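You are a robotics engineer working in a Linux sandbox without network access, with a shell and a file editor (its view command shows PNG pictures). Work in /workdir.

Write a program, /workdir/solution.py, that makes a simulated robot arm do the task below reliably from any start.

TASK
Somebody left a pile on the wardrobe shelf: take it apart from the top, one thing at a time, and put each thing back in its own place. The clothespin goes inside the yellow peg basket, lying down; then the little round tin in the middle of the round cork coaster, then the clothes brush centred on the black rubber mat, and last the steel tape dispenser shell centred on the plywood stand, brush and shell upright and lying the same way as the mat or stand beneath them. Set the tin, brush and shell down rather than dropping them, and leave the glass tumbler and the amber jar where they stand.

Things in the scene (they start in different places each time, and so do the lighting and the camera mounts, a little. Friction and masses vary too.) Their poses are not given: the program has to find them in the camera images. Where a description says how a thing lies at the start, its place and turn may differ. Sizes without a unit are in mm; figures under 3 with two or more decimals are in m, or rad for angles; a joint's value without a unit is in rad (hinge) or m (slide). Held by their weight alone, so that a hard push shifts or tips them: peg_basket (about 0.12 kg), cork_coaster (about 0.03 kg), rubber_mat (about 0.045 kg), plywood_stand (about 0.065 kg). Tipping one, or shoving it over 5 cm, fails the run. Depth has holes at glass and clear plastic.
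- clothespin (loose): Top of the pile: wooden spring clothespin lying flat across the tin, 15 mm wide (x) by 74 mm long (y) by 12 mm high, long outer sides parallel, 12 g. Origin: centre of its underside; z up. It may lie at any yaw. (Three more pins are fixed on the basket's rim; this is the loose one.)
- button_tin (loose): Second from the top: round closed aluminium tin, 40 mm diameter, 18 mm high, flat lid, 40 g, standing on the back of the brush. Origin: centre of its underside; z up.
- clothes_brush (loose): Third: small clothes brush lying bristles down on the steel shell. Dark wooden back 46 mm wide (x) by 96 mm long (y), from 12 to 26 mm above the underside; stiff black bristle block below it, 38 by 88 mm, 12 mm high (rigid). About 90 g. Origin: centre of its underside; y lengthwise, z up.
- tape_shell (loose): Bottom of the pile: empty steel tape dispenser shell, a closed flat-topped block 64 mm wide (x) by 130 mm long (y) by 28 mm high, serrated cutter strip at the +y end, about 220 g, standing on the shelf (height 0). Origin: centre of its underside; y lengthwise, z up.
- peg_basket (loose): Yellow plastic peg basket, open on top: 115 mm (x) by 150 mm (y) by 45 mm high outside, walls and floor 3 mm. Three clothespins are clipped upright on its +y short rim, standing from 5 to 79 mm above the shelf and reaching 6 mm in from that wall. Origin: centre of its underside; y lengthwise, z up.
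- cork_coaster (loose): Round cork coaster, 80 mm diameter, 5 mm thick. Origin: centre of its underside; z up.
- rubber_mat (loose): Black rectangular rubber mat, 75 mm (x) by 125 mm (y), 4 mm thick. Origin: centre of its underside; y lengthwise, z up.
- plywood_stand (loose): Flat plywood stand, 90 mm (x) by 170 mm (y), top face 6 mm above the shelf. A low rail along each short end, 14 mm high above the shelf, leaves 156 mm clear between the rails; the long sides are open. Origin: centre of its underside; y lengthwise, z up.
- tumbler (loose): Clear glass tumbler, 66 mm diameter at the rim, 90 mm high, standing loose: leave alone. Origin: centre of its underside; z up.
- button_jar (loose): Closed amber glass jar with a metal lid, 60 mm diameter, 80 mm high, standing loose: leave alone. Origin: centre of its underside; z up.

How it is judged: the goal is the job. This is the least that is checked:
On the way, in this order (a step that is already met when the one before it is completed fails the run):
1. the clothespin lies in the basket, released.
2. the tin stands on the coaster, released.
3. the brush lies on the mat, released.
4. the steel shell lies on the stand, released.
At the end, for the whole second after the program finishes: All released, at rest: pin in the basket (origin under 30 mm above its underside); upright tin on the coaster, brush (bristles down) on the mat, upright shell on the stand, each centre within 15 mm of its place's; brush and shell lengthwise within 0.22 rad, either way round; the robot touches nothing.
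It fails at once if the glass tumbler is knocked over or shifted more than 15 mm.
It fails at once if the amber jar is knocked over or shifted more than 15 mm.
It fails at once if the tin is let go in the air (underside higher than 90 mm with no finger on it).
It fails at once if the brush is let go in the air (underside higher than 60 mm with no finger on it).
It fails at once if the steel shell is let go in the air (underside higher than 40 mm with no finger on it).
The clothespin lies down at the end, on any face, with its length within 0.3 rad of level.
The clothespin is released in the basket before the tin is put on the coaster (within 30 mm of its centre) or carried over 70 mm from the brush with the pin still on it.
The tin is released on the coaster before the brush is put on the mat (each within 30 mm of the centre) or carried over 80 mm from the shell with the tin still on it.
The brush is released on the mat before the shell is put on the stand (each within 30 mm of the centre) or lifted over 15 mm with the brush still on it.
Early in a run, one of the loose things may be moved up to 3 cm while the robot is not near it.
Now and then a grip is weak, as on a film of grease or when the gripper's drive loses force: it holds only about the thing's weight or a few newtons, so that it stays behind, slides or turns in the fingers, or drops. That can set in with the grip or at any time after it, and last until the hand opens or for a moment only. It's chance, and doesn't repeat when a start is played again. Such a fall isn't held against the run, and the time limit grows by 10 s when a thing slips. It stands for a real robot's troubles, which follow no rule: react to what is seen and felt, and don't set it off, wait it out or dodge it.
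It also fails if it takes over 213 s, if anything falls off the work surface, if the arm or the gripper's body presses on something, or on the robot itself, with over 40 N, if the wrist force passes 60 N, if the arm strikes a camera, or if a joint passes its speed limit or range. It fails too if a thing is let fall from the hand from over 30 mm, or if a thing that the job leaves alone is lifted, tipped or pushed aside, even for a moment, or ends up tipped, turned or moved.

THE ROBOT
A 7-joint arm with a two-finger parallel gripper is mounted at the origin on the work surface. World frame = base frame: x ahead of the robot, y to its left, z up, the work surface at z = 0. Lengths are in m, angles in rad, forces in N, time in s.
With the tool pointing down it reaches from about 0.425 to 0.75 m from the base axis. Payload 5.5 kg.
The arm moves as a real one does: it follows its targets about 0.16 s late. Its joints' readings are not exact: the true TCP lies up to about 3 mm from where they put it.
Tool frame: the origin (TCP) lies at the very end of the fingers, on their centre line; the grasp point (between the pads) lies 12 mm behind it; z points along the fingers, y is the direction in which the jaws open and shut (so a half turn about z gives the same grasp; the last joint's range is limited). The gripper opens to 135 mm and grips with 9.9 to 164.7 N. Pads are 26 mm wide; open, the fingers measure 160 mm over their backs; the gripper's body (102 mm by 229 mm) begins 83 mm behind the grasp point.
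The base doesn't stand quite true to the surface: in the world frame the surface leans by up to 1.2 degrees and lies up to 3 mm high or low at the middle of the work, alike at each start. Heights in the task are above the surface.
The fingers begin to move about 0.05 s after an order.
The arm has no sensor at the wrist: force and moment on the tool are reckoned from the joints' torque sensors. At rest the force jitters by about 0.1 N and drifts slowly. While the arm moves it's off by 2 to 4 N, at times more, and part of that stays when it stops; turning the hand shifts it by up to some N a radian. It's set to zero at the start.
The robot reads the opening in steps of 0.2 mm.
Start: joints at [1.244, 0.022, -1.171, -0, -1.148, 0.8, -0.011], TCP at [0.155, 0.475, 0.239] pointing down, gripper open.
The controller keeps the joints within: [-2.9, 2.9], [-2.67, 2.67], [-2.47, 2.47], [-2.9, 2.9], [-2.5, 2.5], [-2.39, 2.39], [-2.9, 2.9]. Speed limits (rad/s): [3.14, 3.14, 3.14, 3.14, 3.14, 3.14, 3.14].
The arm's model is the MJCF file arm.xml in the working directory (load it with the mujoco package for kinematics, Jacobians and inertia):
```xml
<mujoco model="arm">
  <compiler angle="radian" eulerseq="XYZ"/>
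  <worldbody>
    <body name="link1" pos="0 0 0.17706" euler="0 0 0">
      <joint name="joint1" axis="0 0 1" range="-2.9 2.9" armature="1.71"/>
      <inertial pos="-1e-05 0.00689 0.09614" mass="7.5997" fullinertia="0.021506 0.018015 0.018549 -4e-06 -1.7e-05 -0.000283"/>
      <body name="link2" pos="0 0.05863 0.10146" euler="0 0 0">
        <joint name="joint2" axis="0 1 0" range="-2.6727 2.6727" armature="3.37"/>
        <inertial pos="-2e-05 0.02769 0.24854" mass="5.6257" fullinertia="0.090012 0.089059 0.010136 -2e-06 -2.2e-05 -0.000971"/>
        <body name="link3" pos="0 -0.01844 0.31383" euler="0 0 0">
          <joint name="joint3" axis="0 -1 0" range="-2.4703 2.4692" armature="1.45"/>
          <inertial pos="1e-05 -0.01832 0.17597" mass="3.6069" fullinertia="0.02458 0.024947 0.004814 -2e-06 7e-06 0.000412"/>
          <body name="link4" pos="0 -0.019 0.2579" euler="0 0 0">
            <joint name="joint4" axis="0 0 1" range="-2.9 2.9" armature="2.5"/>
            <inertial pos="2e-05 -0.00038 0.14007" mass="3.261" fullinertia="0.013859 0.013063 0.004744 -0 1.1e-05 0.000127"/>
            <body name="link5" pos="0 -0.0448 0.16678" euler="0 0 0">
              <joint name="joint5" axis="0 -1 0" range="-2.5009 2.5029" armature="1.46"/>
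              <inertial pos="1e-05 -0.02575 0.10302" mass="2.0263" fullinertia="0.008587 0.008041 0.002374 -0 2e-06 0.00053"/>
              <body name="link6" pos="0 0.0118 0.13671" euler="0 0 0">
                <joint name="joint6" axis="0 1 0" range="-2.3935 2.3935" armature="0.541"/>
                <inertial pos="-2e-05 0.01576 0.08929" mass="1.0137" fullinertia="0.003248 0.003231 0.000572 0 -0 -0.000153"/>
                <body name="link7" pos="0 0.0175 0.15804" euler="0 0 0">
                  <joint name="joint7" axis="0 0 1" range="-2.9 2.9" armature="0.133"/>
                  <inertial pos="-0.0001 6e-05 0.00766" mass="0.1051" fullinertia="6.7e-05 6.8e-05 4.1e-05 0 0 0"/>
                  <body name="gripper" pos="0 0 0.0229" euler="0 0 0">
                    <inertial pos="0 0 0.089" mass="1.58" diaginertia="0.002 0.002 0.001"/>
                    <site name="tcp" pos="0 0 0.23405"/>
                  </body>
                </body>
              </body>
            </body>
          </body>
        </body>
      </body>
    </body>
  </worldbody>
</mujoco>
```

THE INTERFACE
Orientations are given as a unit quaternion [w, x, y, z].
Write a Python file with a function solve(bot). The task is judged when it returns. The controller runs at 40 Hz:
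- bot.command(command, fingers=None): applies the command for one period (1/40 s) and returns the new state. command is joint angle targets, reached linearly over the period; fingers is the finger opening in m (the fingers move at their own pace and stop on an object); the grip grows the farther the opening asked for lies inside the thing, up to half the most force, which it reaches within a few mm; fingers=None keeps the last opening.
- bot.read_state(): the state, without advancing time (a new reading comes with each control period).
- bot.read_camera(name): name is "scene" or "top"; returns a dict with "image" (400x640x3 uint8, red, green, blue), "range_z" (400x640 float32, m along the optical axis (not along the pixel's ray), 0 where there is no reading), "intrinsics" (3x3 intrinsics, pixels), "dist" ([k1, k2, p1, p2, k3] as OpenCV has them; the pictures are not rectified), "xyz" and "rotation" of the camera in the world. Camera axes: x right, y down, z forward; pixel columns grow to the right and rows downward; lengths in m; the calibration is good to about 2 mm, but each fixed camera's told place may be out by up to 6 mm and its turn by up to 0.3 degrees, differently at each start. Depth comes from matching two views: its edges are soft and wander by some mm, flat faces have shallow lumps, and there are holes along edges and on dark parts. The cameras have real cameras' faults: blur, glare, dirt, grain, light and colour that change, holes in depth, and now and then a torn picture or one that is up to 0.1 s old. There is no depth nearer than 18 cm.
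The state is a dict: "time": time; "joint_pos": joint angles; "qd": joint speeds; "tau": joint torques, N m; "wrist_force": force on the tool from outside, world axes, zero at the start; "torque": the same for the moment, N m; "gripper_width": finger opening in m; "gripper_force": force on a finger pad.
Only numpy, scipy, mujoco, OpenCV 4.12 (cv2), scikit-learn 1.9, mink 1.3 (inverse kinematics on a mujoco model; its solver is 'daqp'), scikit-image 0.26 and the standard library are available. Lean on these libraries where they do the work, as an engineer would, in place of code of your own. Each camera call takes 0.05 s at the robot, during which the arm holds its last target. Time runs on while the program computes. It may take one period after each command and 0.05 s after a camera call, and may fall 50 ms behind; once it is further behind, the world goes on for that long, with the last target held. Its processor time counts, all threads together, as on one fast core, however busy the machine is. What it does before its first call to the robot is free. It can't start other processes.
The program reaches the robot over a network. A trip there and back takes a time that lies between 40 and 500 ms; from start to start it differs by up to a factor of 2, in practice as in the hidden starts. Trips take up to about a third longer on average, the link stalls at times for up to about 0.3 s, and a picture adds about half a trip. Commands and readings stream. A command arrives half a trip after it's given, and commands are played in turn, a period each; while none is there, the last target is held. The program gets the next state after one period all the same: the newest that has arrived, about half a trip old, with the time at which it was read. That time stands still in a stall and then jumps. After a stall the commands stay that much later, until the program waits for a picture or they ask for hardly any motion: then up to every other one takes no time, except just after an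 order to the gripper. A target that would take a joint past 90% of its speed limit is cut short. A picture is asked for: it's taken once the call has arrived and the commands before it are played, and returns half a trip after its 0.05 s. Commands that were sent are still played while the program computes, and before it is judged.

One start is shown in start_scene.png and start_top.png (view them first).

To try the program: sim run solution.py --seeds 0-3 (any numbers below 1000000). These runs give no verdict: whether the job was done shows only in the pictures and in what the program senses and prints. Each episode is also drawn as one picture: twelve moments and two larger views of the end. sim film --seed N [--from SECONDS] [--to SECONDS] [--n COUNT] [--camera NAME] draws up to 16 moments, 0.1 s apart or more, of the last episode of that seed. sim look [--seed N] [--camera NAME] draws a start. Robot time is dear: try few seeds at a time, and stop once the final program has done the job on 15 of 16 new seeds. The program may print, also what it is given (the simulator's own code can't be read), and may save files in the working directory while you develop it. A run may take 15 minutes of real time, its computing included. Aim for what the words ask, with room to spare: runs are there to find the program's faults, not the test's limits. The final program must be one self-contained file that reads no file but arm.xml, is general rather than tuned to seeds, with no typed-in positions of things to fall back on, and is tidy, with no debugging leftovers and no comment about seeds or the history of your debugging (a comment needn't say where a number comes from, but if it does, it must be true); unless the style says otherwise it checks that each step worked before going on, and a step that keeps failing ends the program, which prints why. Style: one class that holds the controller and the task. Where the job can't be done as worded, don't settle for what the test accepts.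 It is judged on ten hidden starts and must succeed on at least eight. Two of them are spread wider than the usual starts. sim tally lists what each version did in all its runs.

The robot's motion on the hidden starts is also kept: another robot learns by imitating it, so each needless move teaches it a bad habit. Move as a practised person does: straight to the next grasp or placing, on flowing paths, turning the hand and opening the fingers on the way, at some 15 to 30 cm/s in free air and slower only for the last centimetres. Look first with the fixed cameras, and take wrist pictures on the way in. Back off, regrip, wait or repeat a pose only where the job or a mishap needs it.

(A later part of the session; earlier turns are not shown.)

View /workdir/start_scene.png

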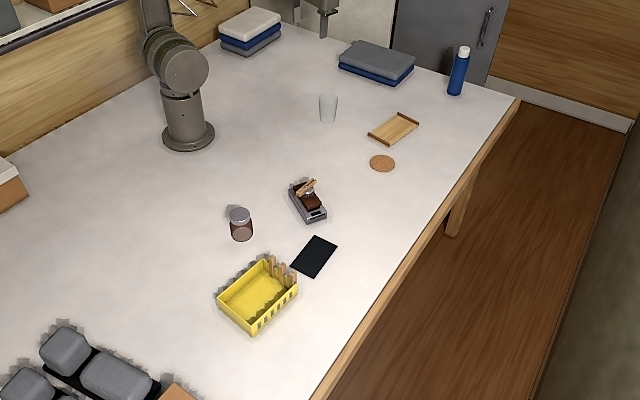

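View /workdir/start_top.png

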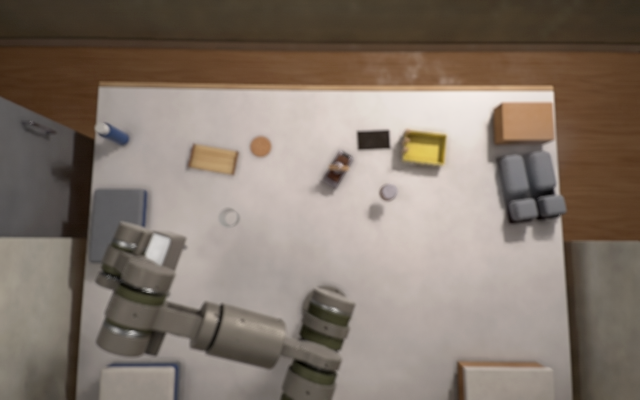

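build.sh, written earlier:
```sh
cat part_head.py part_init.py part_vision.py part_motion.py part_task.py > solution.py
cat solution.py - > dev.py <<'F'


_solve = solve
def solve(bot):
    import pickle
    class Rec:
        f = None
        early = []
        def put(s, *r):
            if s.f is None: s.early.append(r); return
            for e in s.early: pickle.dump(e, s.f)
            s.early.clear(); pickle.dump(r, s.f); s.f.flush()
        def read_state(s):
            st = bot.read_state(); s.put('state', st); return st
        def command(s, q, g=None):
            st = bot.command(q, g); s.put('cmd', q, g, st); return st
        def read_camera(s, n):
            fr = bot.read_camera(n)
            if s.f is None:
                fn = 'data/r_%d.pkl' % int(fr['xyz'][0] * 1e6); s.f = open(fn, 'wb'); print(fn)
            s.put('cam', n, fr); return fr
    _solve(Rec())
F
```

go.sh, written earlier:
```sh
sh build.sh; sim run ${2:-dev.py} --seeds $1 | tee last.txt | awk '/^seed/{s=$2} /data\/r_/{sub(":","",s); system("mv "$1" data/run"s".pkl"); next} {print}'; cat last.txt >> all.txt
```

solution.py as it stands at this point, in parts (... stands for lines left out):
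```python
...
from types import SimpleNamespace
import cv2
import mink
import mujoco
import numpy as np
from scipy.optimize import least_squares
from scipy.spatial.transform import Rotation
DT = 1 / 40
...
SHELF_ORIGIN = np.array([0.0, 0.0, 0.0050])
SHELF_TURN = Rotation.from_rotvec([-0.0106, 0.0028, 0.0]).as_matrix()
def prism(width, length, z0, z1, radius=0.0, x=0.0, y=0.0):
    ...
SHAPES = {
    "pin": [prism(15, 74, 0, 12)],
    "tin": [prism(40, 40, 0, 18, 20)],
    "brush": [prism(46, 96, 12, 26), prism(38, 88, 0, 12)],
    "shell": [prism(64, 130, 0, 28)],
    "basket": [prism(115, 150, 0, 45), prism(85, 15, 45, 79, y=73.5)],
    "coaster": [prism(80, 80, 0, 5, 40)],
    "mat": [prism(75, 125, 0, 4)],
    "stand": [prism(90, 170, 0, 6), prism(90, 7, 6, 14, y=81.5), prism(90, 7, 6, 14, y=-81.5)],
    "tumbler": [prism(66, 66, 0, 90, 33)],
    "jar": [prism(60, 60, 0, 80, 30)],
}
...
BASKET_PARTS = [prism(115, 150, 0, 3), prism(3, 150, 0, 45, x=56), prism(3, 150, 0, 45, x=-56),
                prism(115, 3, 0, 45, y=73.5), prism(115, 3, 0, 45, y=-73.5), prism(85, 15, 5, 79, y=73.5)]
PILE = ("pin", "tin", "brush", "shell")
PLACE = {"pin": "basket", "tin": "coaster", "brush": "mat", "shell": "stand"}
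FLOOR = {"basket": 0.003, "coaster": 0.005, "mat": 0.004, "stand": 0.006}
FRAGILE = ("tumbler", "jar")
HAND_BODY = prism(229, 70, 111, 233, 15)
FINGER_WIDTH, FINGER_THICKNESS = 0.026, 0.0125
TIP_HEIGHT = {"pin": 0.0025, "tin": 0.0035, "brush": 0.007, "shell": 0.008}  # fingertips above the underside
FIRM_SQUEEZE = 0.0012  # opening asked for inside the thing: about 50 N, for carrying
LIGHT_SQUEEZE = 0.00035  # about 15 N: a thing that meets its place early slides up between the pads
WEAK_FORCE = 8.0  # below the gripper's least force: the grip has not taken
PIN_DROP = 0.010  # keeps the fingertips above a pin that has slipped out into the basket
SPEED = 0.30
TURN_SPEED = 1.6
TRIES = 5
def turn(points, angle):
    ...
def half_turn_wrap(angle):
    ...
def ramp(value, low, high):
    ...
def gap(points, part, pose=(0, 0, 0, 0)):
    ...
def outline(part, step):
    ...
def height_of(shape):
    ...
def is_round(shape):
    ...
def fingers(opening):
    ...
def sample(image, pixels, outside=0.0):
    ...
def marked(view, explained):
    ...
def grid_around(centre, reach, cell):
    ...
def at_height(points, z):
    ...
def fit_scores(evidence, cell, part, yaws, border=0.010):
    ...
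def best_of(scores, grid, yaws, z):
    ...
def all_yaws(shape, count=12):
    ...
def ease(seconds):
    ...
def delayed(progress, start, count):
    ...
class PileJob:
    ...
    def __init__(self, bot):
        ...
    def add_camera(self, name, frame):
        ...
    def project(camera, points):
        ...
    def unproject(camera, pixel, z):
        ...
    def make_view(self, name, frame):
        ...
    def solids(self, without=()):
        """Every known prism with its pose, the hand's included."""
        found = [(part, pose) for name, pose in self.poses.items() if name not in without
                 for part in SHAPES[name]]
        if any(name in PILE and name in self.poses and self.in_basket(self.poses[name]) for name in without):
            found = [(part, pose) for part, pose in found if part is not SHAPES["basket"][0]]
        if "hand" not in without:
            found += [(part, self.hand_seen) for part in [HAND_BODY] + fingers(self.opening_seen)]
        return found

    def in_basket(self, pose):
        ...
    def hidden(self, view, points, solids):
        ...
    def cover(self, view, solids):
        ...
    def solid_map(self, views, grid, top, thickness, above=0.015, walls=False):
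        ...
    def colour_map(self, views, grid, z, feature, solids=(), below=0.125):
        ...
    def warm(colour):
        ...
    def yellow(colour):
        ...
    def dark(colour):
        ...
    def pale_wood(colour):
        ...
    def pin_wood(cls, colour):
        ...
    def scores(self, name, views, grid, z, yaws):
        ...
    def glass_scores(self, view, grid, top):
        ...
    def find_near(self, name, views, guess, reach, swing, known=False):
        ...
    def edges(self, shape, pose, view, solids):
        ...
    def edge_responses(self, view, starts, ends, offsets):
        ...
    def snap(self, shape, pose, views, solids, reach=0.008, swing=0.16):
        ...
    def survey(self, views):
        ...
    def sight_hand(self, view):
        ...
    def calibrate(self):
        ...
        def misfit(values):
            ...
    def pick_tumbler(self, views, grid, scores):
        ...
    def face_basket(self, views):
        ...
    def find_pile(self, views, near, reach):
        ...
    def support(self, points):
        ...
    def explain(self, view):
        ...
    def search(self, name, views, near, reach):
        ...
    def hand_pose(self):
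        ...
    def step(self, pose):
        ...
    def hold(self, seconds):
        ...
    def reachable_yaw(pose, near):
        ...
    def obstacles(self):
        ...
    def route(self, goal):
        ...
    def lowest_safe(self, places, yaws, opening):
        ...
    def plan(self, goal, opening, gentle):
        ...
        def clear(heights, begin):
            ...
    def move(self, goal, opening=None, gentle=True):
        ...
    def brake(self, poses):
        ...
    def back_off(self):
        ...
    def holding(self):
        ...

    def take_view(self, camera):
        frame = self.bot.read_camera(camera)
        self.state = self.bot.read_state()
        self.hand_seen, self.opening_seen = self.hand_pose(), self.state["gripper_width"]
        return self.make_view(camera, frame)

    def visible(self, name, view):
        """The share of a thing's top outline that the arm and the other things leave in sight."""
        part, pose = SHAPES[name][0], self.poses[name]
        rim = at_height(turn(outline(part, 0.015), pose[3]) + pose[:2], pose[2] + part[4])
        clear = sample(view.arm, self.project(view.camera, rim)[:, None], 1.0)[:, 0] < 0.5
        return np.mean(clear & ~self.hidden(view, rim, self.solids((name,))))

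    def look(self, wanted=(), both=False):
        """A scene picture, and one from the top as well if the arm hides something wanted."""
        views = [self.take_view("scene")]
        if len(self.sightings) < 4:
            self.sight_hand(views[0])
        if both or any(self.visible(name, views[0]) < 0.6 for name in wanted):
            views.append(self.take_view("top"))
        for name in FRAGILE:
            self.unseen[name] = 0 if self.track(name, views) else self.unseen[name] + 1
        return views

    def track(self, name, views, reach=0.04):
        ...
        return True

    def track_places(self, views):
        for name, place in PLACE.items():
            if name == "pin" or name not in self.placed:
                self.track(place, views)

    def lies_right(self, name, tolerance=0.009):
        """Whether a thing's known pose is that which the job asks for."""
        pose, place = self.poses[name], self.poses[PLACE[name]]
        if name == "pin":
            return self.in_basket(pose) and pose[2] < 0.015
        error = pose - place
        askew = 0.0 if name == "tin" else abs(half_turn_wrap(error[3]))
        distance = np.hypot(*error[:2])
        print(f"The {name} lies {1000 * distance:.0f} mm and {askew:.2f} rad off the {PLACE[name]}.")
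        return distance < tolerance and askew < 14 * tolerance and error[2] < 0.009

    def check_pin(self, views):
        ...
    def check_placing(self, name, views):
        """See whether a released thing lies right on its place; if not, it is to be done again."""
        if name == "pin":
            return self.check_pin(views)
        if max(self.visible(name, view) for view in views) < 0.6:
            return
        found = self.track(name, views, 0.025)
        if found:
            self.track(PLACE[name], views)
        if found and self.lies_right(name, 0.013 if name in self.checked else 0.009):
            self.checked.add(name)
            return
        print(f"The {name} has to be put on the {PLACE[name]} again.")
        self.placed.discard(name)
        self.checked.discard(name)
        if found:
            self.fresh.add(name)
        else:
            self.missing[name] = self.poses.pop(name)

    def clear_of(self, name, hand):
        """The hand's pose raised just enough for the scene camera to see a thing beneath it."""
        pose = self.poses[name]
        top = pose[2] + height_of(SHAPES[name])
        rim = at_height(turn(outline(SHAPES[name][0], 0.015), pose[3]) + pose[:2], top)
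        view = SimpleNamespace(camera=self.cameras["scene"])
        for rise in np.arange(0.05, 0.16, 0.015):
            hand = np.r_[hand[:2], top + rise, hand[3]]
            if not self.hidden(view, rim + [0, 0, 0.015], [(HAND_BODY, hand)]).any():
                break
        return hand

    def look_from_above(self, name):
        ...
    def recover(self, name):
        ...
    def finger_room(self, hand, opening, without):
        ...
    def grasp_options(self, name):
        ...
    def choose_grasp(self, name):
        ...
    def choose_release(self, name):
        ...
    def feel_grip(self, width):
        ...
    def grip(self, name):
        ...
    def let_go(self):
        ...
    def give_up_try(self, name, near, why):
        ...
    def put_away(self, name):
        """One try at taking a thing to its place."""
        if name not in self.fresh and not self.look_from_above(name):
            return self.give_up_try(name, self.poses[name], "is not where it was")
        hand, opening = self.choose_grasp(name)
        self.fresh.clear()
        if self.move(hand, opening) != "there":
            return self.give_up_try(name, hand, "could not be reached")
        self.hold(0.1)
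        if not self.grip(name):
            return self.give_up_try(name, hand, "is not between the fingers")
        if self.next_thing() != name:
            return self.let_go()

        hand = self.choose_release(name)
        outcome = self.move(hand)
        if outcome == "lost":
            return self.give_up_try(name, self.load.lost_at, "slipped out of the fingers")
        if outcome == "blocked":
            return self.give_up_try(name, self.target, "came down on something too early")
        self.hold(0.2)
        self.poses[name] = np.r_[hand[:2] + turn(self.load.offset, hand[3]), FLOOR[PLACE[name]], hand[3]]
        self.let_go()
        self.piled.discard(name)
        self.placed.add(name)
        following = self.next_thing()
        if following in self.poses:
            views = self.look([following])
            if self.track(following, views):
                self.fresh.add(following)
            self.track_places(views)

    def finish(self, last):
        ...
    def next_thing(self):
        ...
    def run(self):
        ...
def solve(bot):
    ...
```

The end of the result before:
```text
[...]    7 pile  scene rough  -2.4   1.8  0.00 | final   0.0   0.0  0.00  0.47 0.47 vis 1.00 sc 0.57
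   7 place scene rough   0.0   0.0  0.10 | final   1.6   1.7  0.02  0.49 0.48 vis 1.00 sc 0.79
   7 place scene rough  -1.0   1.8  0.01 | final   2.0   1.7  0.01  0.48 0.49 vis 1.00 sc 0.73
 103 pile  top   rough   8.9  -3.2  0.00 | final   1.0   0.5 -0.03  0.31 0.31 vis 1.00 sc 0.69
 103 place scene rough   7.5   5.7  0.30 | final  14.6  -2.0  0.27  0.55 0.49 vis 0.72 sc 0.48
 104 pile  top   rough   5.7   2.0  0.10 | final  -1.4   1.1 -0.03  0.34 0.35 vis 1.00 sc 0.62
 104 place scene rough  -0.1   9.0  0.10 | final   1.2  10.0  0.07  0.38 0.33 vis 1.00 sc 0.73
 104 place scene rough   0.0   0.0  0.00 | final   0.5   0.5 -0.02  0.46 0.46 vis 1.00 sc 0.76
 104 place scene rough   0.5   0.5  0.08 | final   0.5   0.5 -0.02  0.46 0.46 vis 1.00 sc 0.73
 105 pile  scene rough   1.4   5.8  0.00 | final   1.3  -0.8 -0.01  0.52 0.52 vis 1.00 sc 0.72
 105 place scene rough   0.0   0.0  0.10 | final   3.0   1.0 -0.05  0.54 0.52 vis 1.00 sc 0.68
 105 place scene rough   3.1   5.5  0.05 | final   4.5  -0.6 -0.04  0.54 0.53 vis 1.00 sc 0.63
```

```bash
cd /workdir; python - <<'E'
def rep(s,a,b):
    assert s.count(a)==1,a
    return s.replace(a,b)
s=open('part_task.py').read()
s=rep(s,'''    def visible(self, name, view):
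        """The share of a thing's top outline that the arm and the other things leave in sight."""''','''    def visible(self, name, view, arm_only=False):
        """The share of a thing's top outline that the arm, and the other things, leave in sight."""''')
s=rep(s,"self.hidden(view, rim, self.solids((name,))))","self.hidden(view, rim, self.solids(tuple(self.poses) if arm_only else (name,))))".replace("tuple(self.poses) if arm_only else (name,)","self.poses if arm_only else (name,)"))
s=rep(s,"self.visible(name, views[0]) < 0.6 for name in wanted","self.visible(name, views[0]) < (0.8 if name in PILE else 0.6) for name in wanted")
a=s.index("        if max(self.visible(name, view) for view in views) < 0.6:"); b=s.index("    def clear_of(")
s=s[:a]+'''        clear = [view for view in views if self.visible(name, view, arm_only=True) >= 0.8]
        if not clear or max(self.visible(name, view) for view in clear) < 0.5:
            return
        released = self.poses[name]
        if self.track(name, clear, 0.025):
            self.track(PLACE[name], clear)
            if self.lies_right(name, 0.013 if name in self.checked else 0.010):
                self.checked.add(name)
                return
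        print(f"The {name} does not seem to lie right; taking a closer look.")
        self.poses[name] = released
        self.placed.discard(name)
        self.checked.discard(name)

'''+s[b:]
s=rep(s,'''        if name not in self.fresh and not self.look_from_above(name):
            return self.give_up_try(name, self.poses[name], "is not where it was")
''','''        if name not in self.fresh:
            if not self.look_from_above(name):
                return self.give_up_try(name, self.poses[name], "is not where it was")
            if name not in self.piled and self.lies_right(name):
                self.placed.add(name)
                self.checked.add(name)
                return
''')
s=rep(s,'''            views = self.look([following])
            if self.track(following, views):
''','''            # Only a clear scene picture is sharp enough to grasp by; without one, the hand looks on its way in.
            views = self.look()
            if self.visible(following, views[0], arm_only=True) >= 0.9 and self.track(following, views):
''')
s=rep(s,"tolerance=0.009","tolerance=0.010")
s=rep(s,"        self.fresh.clear()\n","        self.fresh.clear()\n")
s=rep(s,'''            if self.next_thing() != name:''','') if False else s
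s=rep(s,'''        for rise in np.arange(0.05, 0.16, 0.015):''','''        for rise in np.arange(0.06, 0.17, 0.015):''')
open('part_task.py','w').write(s)
s=open('part_vision.py').read()
s=rep(s,'''        if any(name in PILE and name in self.poses and''','''        if any(name in PILE and name in self.poses and''')
open('part_vision.py','w').write(s)
E
sh build.sh; grep -n "SHADED\|BLUR\|expit\|note(" solution.py; awk 'length>120' solution.py; sh go.sh 103-104; sh go.sh 100; OPENBLAS_NUM_THREADS=1 python rp.py 103,104,100 brush,shell,tin >/dev/null
```

View /workdir/pics/z.png

```text
seed 103: ran (32.87 s, 1.42 s of it while the program computed)
  peaks (forces smoothed over 0.04 s; joint_speed as a share of its limit): {'wrist_N': 9.28, 'joint_speed': 0.43}
  printed:
    The pin is seen lying in the basket.
    The tin lies 3 mm and 0.00 rad off the coaster.
    The brush lies 8 mm and 0.03 rad off the mat.
    The tin lies 4 mm and 0.00 rad off the coaster.
    The brush lies 10 mm and 0.00 rad off the mat.
    The shell lies 2 mm and 0.04 rad off the stand.
    Done.
seed 104: ran (36.59 s, 1.46 s of it while the program computed)
  peaks (forces smoothed over 0.04 s; joint_speed as a share of its limit): {'wrist_N': 26.07, 'joint_speed': 0.4}
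  printed:
    The pin is seen lying in the basket.
    The tin lies 3 mm and 0.00 rad off the coaster.
    The brush lies 8 mm and 0.02 rad off the mat.
    The tin lies 3 mm and 0.00 rad off the coaster.
    The brush lies 8 mm and 0.02 rad off the mat.
    The shell lies 1 mm and 0.02 rad off the stand.
    Done.
seed 103 drawn, picture: /workdir/pics/film_52_103.png
seed 104 drawn, picture: /workdir/pics/film_52_104.png
2 run
seed 100: ran (36.81 s, 1.57 s of it while the program computed)
  peaks (forces smoothed over 0.04 s; joint_speed as a share of its limit): {'wrist_N': 10.57, 'joint_speed': 0.46}
  printed:
    The pin is seen lying in the basket.
    The grip on the tin feels weak; gripping again.
    The tin lies 3 mm and 0.00 rad off the coaster.
    The brush lies 1 mm and 0.01 rad off the mat.
    The tin lies 4 mm and 0.00 rad off the coaster.
    The brush lies 16 mm and 0.16 rad off the mat.
    The brush does not seem to lie right; taking a closer look.
    The shell lies 3 mm and 0.02 rad off the stand.
    The brush lies 4 mm and 0.05 rad off the mat.
    The tin lies 4 mm and 0.00 rad off the coaster.
    The brush lies 5 mm and 0.10 rad off the mat.
    The shell lies 3 mm and 0.02 rad off the stand.
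    Done.
seed 100 drawn, picture: /workdir/pics/film_53_100.png
1 run
```

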